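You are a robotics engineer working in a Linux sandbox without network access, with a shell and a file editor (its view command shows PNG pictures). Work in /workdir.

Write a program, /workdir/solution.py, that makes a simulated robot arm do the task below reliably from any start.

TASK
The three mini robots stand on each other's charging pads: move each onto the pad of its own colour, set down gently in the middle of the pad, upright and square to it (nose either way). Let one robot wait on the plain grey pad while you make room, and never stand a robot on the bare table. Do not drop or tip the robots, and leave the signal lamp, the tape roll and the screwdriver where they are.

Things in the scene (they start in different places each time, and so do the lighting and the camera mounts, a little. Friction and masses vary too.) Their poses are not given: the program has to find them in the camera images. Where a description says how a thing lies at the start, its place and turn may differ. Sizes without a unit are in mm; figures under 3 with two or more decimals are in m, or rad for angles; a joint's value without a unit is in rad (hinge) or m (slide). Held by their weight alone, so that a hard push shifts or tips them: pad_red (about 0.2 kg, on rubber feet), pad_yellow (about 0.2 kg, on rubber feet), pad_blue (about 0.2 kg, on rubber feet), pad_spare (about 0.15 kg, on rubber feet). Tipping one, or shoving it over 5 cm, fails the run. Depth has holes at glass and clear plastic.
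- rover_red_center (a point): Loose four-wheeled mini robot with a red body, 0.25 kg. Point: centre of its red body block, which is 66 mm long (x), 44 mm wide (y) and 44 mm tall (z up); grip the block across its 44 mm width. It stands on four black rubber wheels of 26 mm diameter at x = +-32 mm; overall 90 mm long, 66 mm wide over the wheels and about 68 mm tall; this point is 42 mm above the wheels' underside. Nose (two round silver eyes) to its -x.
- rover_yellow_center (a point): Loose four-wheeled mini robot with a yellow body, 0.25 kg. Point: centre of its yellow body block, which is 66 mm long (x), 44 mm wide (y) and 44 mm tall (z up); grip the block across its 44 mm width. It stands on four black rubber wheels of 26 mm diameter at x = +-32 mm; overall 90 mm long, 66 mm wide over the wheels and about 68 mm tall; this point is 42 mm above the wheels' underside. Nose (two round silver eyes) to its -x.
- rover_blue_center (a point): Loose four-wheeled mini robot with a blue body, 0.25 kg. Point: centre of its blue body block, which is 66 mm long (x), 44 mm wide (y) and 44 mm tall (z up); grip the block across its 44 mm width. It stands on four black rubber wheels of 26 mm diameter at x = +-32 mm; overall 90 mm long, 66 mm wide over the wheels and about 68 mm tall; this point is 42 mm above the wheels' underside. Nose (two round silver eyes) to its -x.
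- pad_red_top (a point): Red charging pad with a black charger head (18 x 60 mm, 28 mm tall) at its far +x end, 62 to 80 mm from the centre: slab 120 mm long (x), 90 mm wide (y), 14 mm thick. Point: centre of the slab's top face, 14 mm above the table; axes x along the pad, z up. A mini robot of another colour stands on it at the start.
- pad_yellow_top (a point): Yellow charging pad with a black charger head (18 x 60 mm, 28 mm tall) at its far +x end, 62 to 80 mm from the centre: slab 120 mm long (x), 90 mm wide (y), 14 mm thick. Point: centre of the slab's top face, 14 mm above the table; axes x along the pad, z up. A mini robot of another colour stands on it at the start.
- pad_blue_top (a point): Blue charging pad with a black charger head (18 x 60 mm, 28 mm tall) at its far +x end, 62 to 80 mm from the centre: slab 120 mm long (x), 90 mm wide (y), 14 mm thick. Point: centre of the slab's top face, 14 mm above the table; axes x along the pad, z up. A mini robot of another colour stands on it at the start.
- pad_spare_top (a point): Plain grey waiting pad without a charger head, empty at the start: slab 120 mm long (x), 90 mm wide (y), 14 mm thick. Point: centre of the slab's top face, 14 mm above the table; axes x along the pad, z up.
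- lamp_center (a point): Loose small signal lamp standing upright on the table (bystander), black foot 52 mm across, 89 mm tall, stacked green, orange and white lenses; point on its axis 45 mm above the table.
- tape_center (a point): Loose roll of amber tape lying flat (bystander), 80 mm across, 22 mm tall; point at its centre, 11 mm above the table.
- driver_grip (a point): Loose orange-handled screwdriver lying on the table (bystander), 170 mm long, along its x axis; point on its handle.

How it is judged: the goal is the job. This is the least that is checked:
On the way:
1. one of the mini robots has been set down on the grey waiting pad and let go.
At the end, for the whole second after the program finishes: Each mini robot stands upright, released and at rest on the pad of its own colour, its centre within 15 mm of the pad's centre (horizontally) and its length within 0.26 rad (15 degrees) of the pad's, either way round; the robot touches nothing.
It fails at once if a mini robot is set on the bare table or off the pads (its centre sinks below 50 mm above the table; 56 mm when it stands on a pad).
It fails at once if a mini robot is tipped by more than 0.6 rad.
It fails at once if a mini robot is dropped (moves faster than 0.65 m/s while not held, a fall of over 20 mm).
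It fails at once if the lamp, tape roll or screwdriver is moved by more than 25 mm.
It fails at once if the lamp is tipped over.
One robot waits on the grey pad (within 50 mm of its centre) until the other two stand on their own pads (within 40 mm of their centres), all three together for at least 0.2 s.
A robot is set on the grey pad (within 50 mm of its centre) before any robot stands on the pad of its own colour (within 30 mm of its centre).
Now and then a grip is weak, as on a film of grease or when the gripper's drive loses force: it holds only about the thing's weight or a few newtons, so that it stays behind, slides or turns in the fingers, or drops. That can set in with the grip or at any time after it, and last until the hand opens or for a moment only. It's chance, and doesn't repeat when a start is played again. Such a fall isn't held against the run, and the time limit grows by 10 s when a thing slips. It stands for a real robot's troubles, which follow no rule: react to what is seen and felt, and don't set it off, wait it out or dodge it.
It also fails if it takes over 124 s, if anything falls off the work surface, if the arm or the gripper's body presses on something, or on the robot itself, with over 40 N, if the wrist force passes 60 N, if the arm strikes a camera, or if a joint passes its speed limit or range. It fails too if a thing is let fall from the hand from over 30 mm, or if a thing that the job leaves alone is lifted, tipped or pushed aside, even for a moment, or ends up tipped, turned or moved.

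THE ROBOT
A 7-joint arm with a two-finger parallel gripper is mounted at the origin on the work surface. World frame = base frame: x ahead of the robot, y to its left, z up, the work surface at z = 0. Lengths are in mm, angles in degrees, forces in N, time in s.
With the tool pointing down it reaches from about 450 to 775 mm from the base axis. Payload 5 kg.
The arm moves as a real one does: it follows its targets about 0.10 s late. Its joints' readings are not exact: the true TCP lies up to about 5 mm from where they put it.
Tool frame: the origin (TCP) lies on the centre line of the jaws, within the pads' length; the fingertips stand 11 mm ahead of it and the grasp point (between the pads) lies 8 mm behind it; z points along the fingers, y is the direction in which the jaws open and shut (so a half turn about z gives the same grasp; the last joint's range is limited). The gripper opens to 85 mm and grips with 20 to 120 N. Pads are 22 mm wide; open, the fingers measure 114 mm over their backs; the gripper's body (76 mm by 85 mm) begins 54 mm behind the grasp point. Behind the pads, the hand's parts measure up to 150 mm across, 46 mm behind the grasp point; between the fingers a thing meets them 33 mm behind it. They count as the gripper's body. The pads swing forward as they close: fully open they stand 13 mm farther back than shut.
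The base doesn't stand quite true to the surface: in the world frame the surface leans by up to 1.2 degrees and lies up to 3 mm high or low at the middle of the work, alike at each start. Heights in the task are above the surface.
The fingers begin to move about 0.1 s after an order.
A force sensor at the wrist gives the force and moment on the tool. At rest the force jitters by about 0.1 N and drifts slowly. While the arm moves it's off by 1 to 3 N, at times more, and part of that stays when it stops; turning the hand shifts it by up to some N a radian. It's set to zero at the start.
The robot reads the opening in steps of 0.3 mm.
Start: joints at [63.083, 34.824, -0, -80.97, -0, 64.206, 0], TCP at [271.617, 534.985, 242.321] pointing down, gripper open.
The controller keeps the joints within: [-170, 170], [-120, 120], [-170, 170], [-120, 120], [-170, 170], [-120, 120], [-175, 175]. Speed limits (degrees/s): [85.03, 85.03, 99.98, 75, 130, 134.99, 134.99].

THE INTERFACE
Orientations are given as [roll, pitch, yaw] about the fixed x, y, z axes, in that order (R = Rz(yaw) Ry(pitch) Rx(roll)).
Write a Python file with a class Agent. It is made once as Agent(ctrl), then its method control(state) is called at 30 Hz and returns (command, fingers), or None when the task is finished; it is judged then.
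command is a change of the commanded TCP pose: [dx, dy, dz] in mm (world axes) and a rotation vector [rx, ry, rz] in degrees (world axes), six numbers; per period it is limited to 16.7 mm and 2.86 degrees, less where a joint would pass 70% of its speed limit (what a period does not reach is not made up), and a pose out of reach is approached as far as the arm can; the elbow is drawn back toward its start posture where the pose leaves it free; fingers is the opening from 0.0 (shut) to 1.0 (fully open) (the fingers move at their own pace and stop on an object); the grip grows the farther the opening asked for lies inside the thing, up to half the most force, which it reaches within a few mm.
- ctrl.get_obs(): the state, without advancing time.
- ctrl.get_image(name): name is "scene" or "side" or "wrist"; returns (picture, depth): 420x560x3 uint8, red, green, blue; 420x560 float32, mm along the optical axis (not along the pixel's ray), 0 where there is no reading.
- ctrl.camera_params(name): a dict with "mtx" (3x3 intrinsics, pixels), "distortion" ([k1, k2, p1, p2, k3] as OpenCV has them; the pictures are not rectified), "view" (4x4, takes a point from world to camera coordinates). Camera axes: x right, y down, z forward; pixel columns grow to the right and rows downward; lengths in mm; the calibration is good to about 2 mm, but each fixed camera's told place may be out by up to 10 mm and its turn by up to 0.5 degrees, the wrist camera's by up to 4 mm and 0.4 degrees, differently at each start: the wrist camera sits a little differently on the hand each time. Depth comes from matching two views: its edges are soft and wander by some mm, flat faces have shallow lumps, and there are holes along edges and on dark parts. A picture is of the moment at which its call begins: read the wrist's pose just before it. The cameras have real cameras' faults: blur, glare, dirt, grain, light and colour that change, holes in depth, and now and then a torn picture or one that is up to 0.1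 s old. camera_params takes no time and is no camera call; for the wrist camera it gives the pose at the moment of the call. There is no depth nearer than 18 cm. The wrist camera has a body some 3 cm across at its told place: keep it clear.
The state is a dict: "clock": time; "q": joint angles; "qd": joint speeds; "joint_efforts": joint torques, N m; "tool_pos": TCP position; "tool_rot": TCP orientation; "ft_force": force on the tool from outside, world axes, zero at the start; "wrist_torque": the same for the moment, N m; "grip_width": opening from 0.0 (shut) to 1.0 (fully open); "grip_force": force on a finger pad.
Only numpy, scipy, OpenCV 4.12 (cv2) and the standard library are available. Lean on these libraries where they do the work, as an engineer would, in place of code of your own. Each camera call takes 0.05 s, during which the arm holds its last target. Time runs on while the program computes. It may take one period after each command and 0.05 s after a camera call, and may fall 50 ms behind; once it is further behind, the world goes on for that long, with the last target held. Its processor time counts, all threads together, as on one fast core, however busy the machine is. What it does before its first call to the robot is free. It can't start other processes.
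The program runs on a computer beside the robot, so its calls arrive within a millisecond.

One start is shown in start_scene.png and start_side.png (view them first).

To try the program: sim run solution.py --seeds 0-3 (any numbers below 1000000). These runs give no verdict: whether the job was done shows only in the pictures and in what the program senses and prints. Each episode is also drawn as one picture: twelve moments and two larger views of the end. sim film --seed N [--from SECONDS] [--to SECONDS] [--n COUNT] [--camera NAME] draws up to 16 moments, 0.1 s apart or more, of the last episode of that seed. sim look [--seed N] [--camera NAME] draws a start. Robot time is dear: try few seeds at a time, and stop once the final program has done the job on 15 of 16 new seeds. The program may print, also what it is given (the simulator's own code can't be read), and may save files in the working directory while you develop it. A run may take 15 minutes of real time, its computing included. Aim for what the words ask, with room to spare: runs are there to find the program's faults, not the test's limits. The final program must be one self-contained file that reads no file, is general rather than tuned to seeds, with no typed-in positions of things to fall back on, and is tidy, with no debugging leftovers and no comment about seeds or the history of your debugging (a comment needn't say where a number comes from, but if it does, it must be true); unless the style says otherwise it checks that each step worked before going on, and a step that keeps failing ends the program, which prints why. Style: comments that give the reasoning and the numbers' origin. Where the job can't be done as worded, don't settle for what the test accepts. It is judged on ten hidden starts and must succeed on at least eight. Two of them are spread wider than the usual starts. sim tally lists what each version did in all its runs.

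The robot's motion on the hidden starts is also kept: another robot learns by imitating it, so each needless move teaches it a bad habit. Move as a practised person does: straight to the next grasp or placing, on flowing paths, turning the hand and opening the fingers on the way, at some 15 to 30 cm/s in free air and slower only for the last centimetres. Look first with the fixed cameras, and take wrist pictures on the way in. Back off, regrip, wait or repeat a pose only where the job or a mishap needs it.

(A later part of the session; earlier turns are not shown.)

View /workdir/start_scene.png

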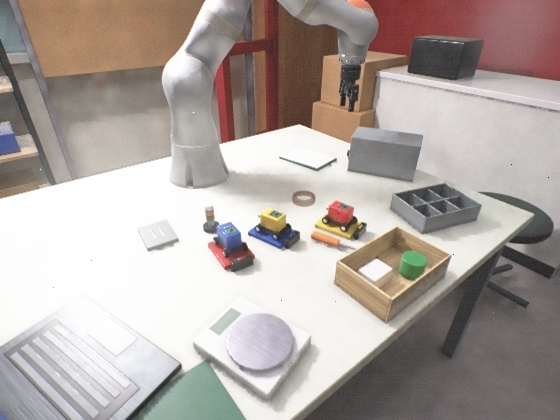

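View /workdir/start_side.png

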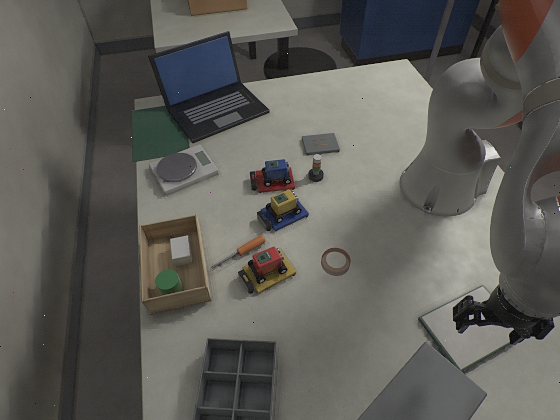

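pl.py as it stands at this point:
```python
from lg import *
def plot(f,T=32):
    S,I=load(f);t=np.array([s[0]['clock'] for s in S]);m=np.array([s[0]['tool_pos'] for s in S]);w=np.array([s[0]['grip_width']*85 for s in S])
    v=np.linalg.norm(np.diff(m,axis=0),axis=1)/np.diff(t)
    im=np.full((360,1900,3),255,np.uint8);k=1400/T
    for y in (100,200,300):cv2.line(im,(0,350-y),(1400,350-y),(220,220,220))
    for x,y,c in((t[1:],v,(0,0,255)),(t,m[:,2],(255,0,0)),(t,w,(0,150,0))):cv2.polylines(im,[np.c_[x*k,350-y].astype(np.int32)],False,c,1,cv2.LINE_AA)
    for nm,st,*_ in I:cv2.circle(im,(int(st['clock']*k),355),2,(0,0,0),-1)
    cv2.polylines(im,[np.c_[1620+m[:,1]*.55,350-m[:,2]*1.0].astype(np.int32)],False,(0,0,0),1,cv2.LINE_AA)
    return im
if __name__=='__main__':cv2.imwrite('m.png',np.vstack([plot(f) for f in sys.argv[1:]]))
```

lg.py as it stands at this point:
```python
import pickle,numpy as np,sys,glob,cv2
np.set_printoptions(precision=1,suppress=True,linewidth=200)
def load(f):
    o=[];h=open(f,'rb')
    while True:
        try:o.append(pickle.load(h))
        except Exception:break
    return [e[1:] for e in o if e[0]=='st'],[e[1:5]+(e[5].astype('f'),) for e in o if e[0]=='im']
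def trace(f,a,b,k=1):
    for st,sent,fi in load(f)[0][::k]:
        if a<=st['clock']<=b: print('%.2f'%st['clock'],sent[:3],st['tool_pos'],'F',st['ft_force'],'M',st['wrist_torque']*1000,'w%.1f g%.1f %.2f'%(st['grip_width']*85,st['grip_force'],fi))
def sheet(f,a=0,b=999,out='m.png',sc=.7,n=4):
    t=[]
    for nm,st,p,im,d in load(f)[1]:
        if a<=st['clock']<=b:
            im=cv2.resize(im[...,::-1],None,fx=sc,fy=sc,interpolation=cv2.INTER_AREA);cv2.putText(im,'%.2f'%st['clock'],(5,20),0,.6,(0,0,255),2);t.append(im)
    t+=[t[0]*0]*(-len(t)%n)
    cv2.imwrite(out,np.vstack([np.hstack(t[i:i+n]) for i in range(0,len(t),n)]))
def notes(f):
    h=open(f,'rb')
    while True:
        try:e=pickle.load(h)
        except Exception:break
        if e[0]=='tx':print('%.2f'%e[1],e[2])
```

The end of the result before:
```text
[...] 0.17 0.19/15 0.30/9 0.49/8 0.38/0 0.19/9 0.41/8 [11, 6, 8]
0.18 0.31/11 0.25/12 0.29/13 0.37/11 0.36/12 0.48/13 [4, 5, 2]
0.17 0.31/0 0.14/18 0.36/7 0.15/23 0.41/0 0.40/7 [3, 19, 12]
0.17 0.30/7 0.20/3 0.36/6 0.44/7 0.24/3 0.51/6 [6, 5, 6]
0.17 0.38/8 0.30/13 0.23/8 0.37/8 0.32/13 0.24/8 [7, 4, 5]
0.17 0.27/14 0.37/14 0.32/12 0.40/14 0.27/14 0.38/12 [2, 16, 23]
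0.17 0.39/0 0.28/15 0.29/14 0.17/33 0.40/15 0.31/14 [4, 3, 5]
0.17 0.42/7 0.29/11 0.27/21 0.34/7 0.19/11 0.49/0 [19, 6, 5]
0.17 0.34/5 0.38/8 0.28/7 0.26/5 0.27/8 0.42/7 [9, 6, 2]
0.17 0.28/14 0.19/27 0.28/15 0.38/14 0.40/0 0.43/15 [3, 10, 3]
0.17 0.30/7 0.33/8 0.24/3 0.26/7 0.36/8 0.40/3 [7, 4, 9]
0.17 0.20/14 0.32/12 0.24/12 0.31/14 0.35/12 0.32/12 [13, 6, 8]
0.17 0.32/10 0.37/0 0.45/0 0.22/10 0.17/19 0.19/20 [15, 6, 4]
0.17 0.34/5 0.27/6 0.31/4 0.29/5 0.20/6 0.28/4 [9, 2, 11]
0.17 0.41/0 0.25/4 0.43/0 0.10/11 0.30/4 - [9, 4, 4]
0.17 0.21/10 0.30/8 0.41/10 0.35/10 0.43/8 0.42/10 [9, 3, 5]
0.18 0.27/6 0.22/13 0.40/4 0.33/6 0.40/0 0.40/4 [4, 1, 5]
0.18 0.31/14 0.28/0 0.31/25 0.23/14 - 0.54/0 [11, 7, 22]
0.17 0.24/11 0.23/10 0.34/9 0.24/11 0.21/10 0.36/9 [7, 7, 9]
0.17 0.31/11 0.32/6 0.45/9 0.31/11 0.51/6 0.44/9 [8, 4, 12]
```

```bash
cd /workdir; cat solution.py wrap.py > dev.py; sim run dev.py --seeds 100-107 | grep -v drawn
```

```text
seed 100: ran (28.56 s, 0.19 s of it while the program computed)
  peaks (forces smoothed over 0.04 s; joint_speed as a share of its limit): {'wrist_N': 10.93, 'joint_speed': 0.61}
  printed:
    LOG /workdir/logs/1799225053959749034.pkl
       5.80 touch True dz 0.4 F 3.2 empty -0.2 camerr -1.8
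       parked? grey d=[ 0.5 -0.3] yaw -0.3 dz 64.4
       11.97 touch True dz 0.6 F 5.5 empty 0.1 camerr -1.0
       parked? red d=[ 0.1 -2.2] yaw 0.6 dz 64.3
       18.93 touch True dz 1.0 F 5.4 empty -0.0 camerr -1.2
       parked? yellow d=[-1.7 -0.5] yaw -0.9 dz 64.2
       24.67 touch True dz 0.3 F 7.6 empty 0.1 camerr -0.8
       parked? blue d=[0.4 0.7] yaw -0.9 dz 64.4
    Done: each robot was seen standing on its own pad.
seed 101: ran (26.92 s, 0.19 s of it while the program computed)
  peaks (forces smoothed over 0.04 s; joint_speed as a share of its limit): {'wrist_N': 13.21, 'joint_speed': 0.6}
  printed:
    LOG /workdir/logs/1799225053980394615.pkl
       6.43 touch True dz -0.1 F 4.5 empty -0.3 camerr -0.2
       parked? grey d=[2.2 0.2] yaw 0.6 dz 63.9
       11.50 touch True dz 0.7 F 5.9 empty 0.3 camerr 0.2
       parked? red d=[-0.6 -0.6] yaw 0.0 dz 63.7
       17.67 touch True dz 0.1 F 9.5 empty 0.2 camerr -0.5
       parked? yellow d=[-2.4 -2.9] yaw 0.3 dz 63.7
       23.03 touch True dz 0.5 F 7.7 empty 0.0 camerr -0.5
       parked? blue d=[-0.8 -0.6] yaw 0.3 dz 63.8
    Done: each robot was seen standing on its own pad.
seed 102: ran (27.87 s, 0.17 s of it while the program computed)
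  peaks (forces smoothed over 0.04 s; joint_speed as a share of its limit): {'wrist_N': 10.92, 'joint_speed': 0.38}
  printed:
    LOG /workdir/logs/1799225053974108866.pkl
       6.80 touch True dz 1.1 F 7.3 empty -0.1 camerr -1.8
       parked? grey d=[ 0.1 -1.6] yaw -0.6 dz 64.3
       11.43 touch True dz 0.4 F 3.9 empty 0.0 camerr -1.5
       parked? red d=[0.8 0.2] yaw 0.0 dz 64.4
       17.47 touch True dz 0.8 F 5.3 empty -0.1 camerr -1.5
       parked? yellow d=[-0.2 -1.9] yaw 1.4 dz 64.2
       24.00 touch True dz -0.0 F 6.4 empty 0.1 camerr -1.2
       parked? blue d=[0.3 1.1] yaw -0.3 dz 64.2
    Done: each robot was seen standing on its own pad.
seed 103: ran (27.32 s, 0.17 s of it while the program computed)
  peaks (forces smoothed over 0.04 s; joint_speed as a share of its limit): {'wrist_N': 13.37, 'joint_speed': 0.42}
  printed:
    LOG /workdir/logs/1799225053960445155.pkl
       6.73 touch True dz 1.1 F 7.1 empty -0.1 camerr 1.0
       parked? grey d=[-0.2 -0.8] yaw 0.0 dz 64.3
       11.13 touch True dz 0.4 F 9.8 empty -0.0 camerr 1.0
       parked? yellow d=[-0.7 -0.9] yaw -0.3 dz 64.1
       17.20 touch True dz 0.7 F 1.0 empty -0.5 camerr 1.2
       parked? blue d=[-0.1  0.3] yaw 0.3 dz 64.2
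       23.40 touch True dz 0.2 F 3.1 empty -0.2 camerr 0.8
       parked? red d=[ 0.1 -0.5] yaw 2.3 dz 64.4
    Done: each robot was seen standing on its own pad.
seed 104: ran (25.07 s, 0.16 s of it while the program computed)
  peaks (forces smoothed over 0.04 s; joint_speed as a share of its limit): {'wrist_N': 13.09, 'joint_speed': 0.6}
  printed:
    LOG /workdir/logs/1799225088535825656.pkl
       6.00 touch True dz 0.5 F 8.3 empty -0.3 camerr -1.8
       parked? grey d=[0.4 0.6] yaw 0.3 dz 64.2
       10.93 touch True dz 0.5 F 5.5 empty -0.0 camerr -1.5
       parked? yellow d=[-0.2 -1.2] yaw 0.0 dz 64.1
       16.60 touch True dz 0.9 F 7.2 empty -0.1 camerr -1.8
       parked? blue d=[-0.1 -0.1] yaw -0.9 dz 64.2
       21.17 touch True dz 1.0 F 6.7 empty -0.0 camerr -1.8
       parked? red d=[-0.6 -0.9] yaw 0.0 dz 64.2
    Done: each robot was seen standing on its own pad.
seed 105: ran (25.71 s, 0.17 s of it while the program computed)
  peaks (forces smoothed over 0.04 s; joint_speed as a share of its limit): {'wrist_N': 13.14, 'joint_speed': 0.35}
  printed:
    LOG /workdir/logs/1799225090259513855.pkl
       5.50 touch True dz 0.4 F 3.4 empty 0.0 camerr 3.2
       parked? grey d=[1.8 1.3] yaw -1.4 dz 64.1
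       11.70 touch True dz 0.6 F 7.5 empty 0.0 camerr 2.8
       parked? red d=[-1.4 -0.5] yaw 1.7 dz 64.1
       17.30 touch True dz 0.2 F 2.0 empty -0.1 camerr 2.8
       parked? yellow d=[-0.5 -0.2] yaw 1.4 dz 64.0
       21.83 touch True dz 0.5 F 8.0 empty -0.1 camerr 3.0
       parked? blue d=[ 0.2 -1.3] yaw 0.6 dz 64.0
    Done: each robot was seen standing on its own pad.
seed 106: ran (27.83 s, 0.17 s of it while the program computed)
  peaks (forces smoothed over 0.04 s; joint_speed as a share of its limit): {'wrist_N': 10.54, 'joint_speed': 0.35}
  printed:
    LOG /workdir/logs/1799225091447453845.pkl
       6.97 touch True dz 0.4 F 8.1 empty 0.1 camerr -0.2
       parked? grey d=[1.5 0.7] yaw 0.9 dz 64.3
       11.93 touch True dz 0.6 F 5.8 empty 0.1 camerr 0.0
       parked? blue d=[-0.3 -0.2] yaw 0.3 dz 64.2
       17.00 touch True dz 0.6 F 7.0 empty -0.0 camerr 0.2
       parked? red d=[1.8 0.6] yaw 0.0 dz 64.3
       23.97 touch True dz 0.3 F 3.0 empty 0.1 camerr -0.2
       parked? yellow d=[ 0.2 -0.5] yaw 1.7 dz 64.1
    Done: each robot was seen standing on its own pad.
seed 107: ran (27.82 s, 0.17 s of it while the program computed)
  peaks (forces smoothed over 0.04 s; joint_speed as a share of its limit): {'wrist_N': 11.61, 'joint_speed': 0.41}
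  printed:
    LOG /workdir/logs/1799225091496816039.pkl
       5.23 touch True dz 0.6 F 7.8 empty -0.2 camerr -0.8
       parked? grey d=[ 1.7 -0.9] yaw 0.3 dz 63.8
       12.60 touch True dz 0.0 F 1.4 empty -0.2 camerr 0.8
       parked? red d=[-1.9 -0.7] yaw -0.6 dz 63.8
       18.87 touch True dz -0.1 F 5.4 empty -0.1 camerr -0.2
       parked? yellow d=[-0.6 -0.9] yaw -0.9 dz 63.7
       23.90 touch True dz 0.6 F 4.7 empty -0.2 camerr 0.8
       parked? blue d=[1.7 1.7] yaw -0.3 dz 63.9
    Done: each robot was seen standing on its own pad.
8 run
```

```bash
cd /workdir; python3 - <<'E'
import cv2,glob,numpy as np
from pl import *
t=[]
for n in range(100,108):
    im=cv2.imread(sorted(glob.glob(f'pics/film_*_{n}.png'))[-1]);t.append(np.hstack([cv2.resize(im[:225,:300],(400,300)),cv2.resize(im[450:675,900:],(400,300)),cv2.resize(im[675:,600:],(400,300))]))
fs=sorted(glob.glob('logs/*'))
cv2.imwrite('m2.png',np.vstack([plot(f) for f in fs[:2]]))
cv2.imwrite('m.png',cv2.resize(np.vstack([np.hstack(t[i:i+2]) for i in range(0,8,2)]),None,fx=.85,fy=.85))
E
cat > inj2.py <<'E'

_B=Agent
class Agent(_B):
    def swoop(s,c):
        s._k=getattr(s,'_k',-1)+1; s._i=0; s._in=True
        r=yield from super().swoop(c); s._in=False; return r
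    def look(s,cam):
        v=super().look(cam)
        if getattr(s,'_in',False):
            if s._i==s._k%2 or s._k==3:
                d=np.array([8,24.,0])*(1+s._i*(s._k==3)*-.8); v.points+=d.astype('f'); T=np.eye(4);T[:3,3]=-d; v.pose=v.pose@T; print('   FAKE STALE',s._i)
            s._i+=1
        return v
E
mv logs/* old/; cat solution.py wrap.py inj.py > dev_drop.py; cat solution.py wrap.py inj2.py > dev_stale.py; sim run dev_stale.py --seeds 24 | grep -v drawn; sim run dev_drop.py --seeds 25-26| grep -v drawn
```

View /workdir/m.png

View /workdir/m2.png

```text
seed 24: ran (35.92 s, 0.42 s of it while the program computed)
  peaks (forces smoothed over 0.04 s; joint_speed as a share of its limit): {'wrist_N': 9.26, 'joint_speed': 0.39}
  printed:
    LOG /workdir/logs/1799225145210142758.pkl
       FAKE STALE 0
       6.07 touch True dz 0.5 F 1.6 empty -0.1 camerr -3.8
       parked? grey d=[-1.3 -1.3] yaw 1.1 dz 64.1
       FAKE STALE 1
       held back
    Lined up anew: the robot hangs 30 mm lower, turned by -0 degrees
       9.97 touch True dz 3.7 F 1.7 empty 0.1 camerr -3.5
    blue robot to blue pad: the grip went weak on lifting
       inspect blue
       parked? blue d=[-65.5 328.2] yaw 4.6 dz 66.2
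       15.33 touch True dz 0.2 F 4.3 empty -0.2 camerr -3.5
       parked? blue d=[0.2 0.9] yaw 0.3 dz 64.1
       FAKE STALE 0
    Lined up anew: the robot hangs 4 mm lower, turned by 2 degrees
       23.97 touch True dz 0.8 F 5.6 empty -0.1 camerr -3.5
       parked? red d=[-0.7 -0. ] yaw 0.3 dz 64.1
       FAKE STALE 0
       FAKE STALE 1
       FAKE STALE 2
       inspect yellow
       parked? yellow d=[ 23.  566.2] yaw 18.0 dz 71.6
       31.20 touch True dz 0.3 F 1.9 empty -0.2 camerr -3.5
       parked? yellow d=[1.  0.8] yaw -0.9 dz 64.1
    Done: each robot was seen standing on its own pad.
1 run
seed 25: ran (30.67 s, 0.16 s of it while the program computed)
  peaks (forces smoothed over 0.04 s; joint_speed as a share of its limit): {'wrist_N': 10.69, 'joint_speed': 0.67}
  printed:
    LOG /workdir/logs/1799225209436696393.pkl
       5.84 INJECTED DROP [ 403.5 -252.1  165.6]
    yellow robot to grey pad: it slipped out of the fingers
       inspect yellow
       parked? grey d=[35.6 62.8] yaw -6.0 dz 57.2
       10.43 touch True dz 1.6 F 7.4 empty 0.0 camerr -2.5
       parked? grey d=[1.5 3.5] yaw 1.4 dz 63.8
       15.53 INJECTED DROP [547.8  47.9 107.7]
       14.60 touch False dz 50.3 F -0.6 empty 0.1 camerr -3.2
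    blue robot to blue pad: it slipped out of the fingers
       inspect blue
       parked? blue d=[ -7.8 -41.7] yaw -0.2 dz 55.3
       19.87 touch True dz 0.1 F 3.6 empty 0.1 camerr -3.8
       parked? blue d=[-2.4 -0.3] yaw 1.1 dz 63.6
       25.41 INJECTED DROP [526.9  -6.7 162.9]
       23.90 touch False dz 99.2 F -0.9 empty 0.2 camerr -3.0
    red robot to red pad: it slipped out of the fingers
       inspect red
    Stopped: the top of the red robot is not to be seen; it may lie on its side or back
seed 26: ran (41.34 s, 0.16 s of it while the program computed)
  peaks (forces smoothed over 0.04 s; joint_speed as a share of its limit): {'wrist_N': 9.07, 'joint_speed': 0.68}
  printed:
    LOG /workdir/logs/1799225209418462445.pkl
       4.83 INJECTED DROP [628.  148.  109.2]
       4.50 touch False dz 50.7 F 0.4 empty -0.0 camerr -1.5
    blue robot to grey pad: it slipped out of the fingers
       inspect blue
       parked? grey d=[-15.2 -13.3] yaw 7.6 dz 64.1
       8.70 touch True dz 0.5 F 4.6 empty -0.2 camerr -1.2
       parked? grey d=[-0.4 -0.4] yaw -1.4 dz 64.4
       13.89 INJECTED DROP [ 493.5 -213.5  146.3]
    red robot to red pad: it slipped out of the fingers
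       inspect red
       parked? red d=[ -49.1 -302.9] yaw -21.2 dz 53.6
       19.03 touch True dz 1.4 F 6.1 empty -0.1 camerr -1.5
       parked? red d=[-1.7 -1.4] yaw -0.3 dz 64.4
       24.14 INJECTED DROP [ 543.2 -140.5  104.4]
    yellow robot to yellow pad: it slipped out of the fingers
       inspect yellow
       parked? yellow d=[21.2 67.6] yaw -1.1 dz 57.5
       27.37 touch True dz 1.7 F 1.5 empty -0.0 camerr -1.5
       parked? yellow d=[1.2 0.2] yaw 1.1 dz 64.4
       34.17 INJECTED DROP [602.7  -1.2 109.4]
    blue robot to blue pad: it slipped out of the fingers
       inspect blue
       parked? blue d=[-0.7 81.1] yaw 2.3 dz 57.5
       36.33 touch True dz 1.6 F 4.1 empty 0.1 camerr -1.0
       parked? blue d=[3.1 2.6] yaw 0.3 dz 64.5
    Done: each robot was seen standing on its own pad.
2 run
```

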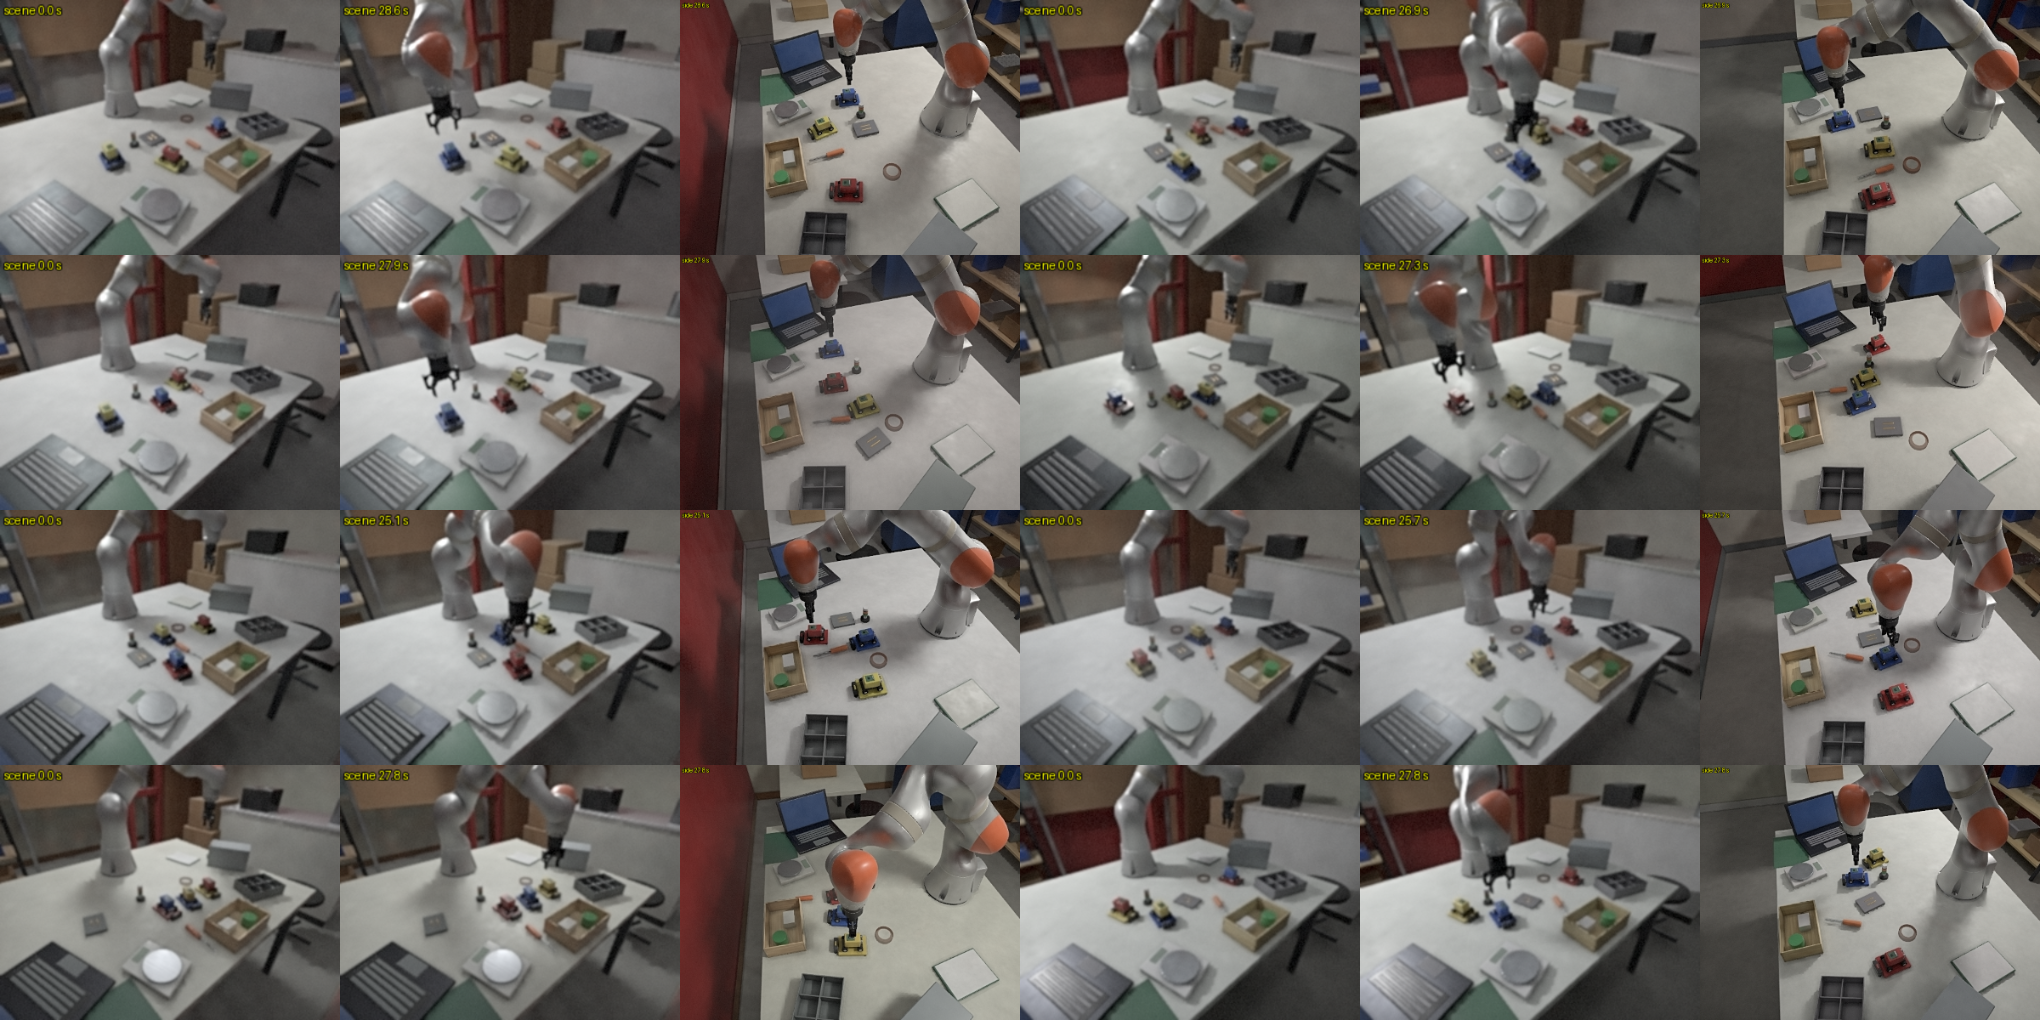

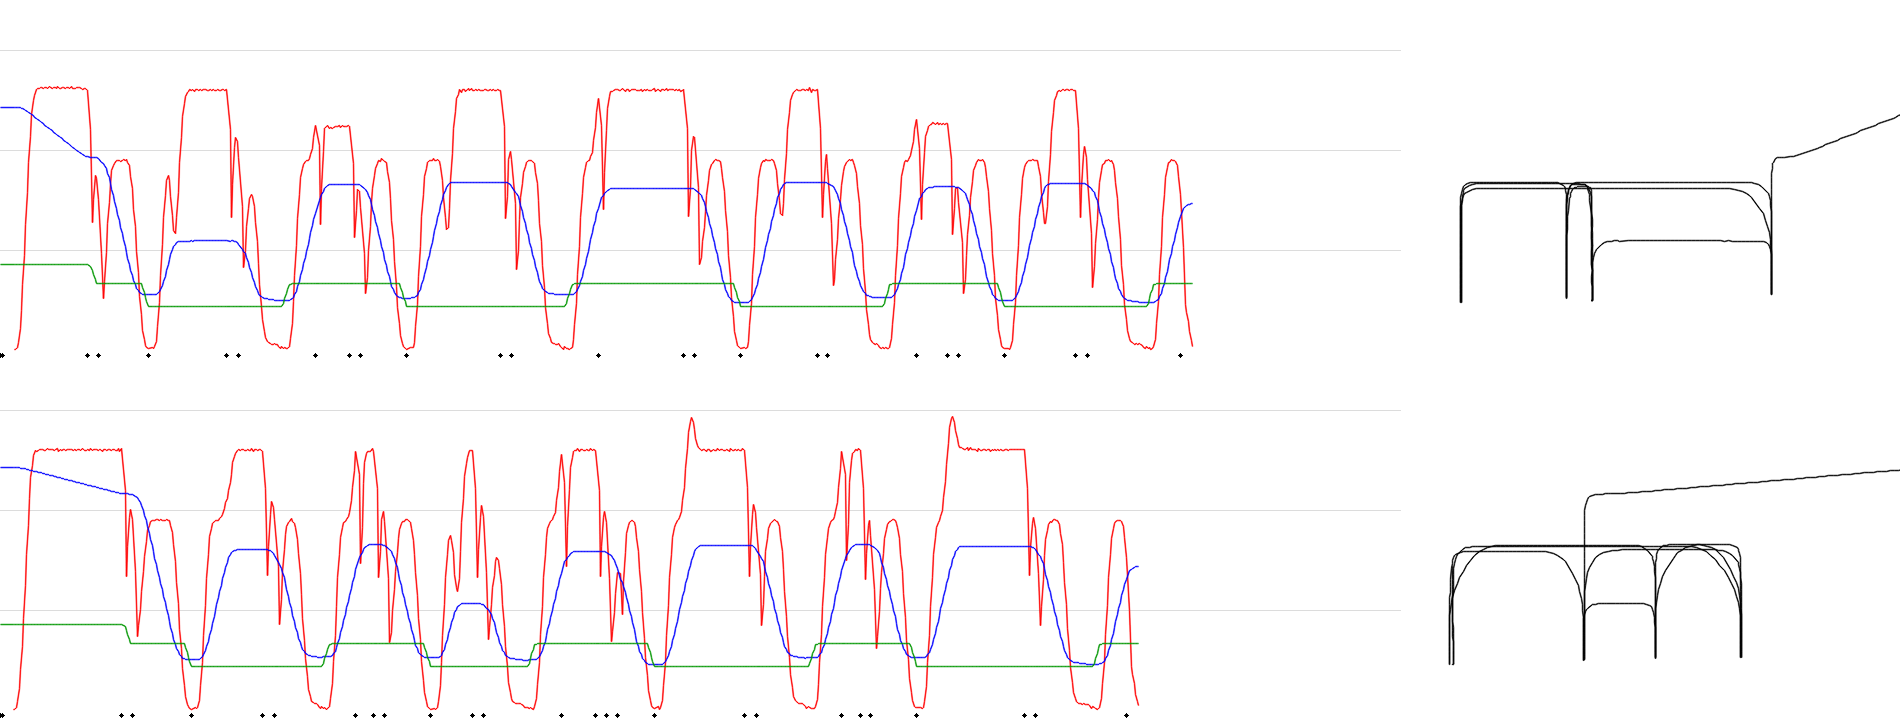

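```bash
cd /workdir; python3 -c "
from lg import *
sheet('logs/1799225209436696393.pkl',24.9,31,'m2.png',.7,4)"
```

View /workdir/m2.png

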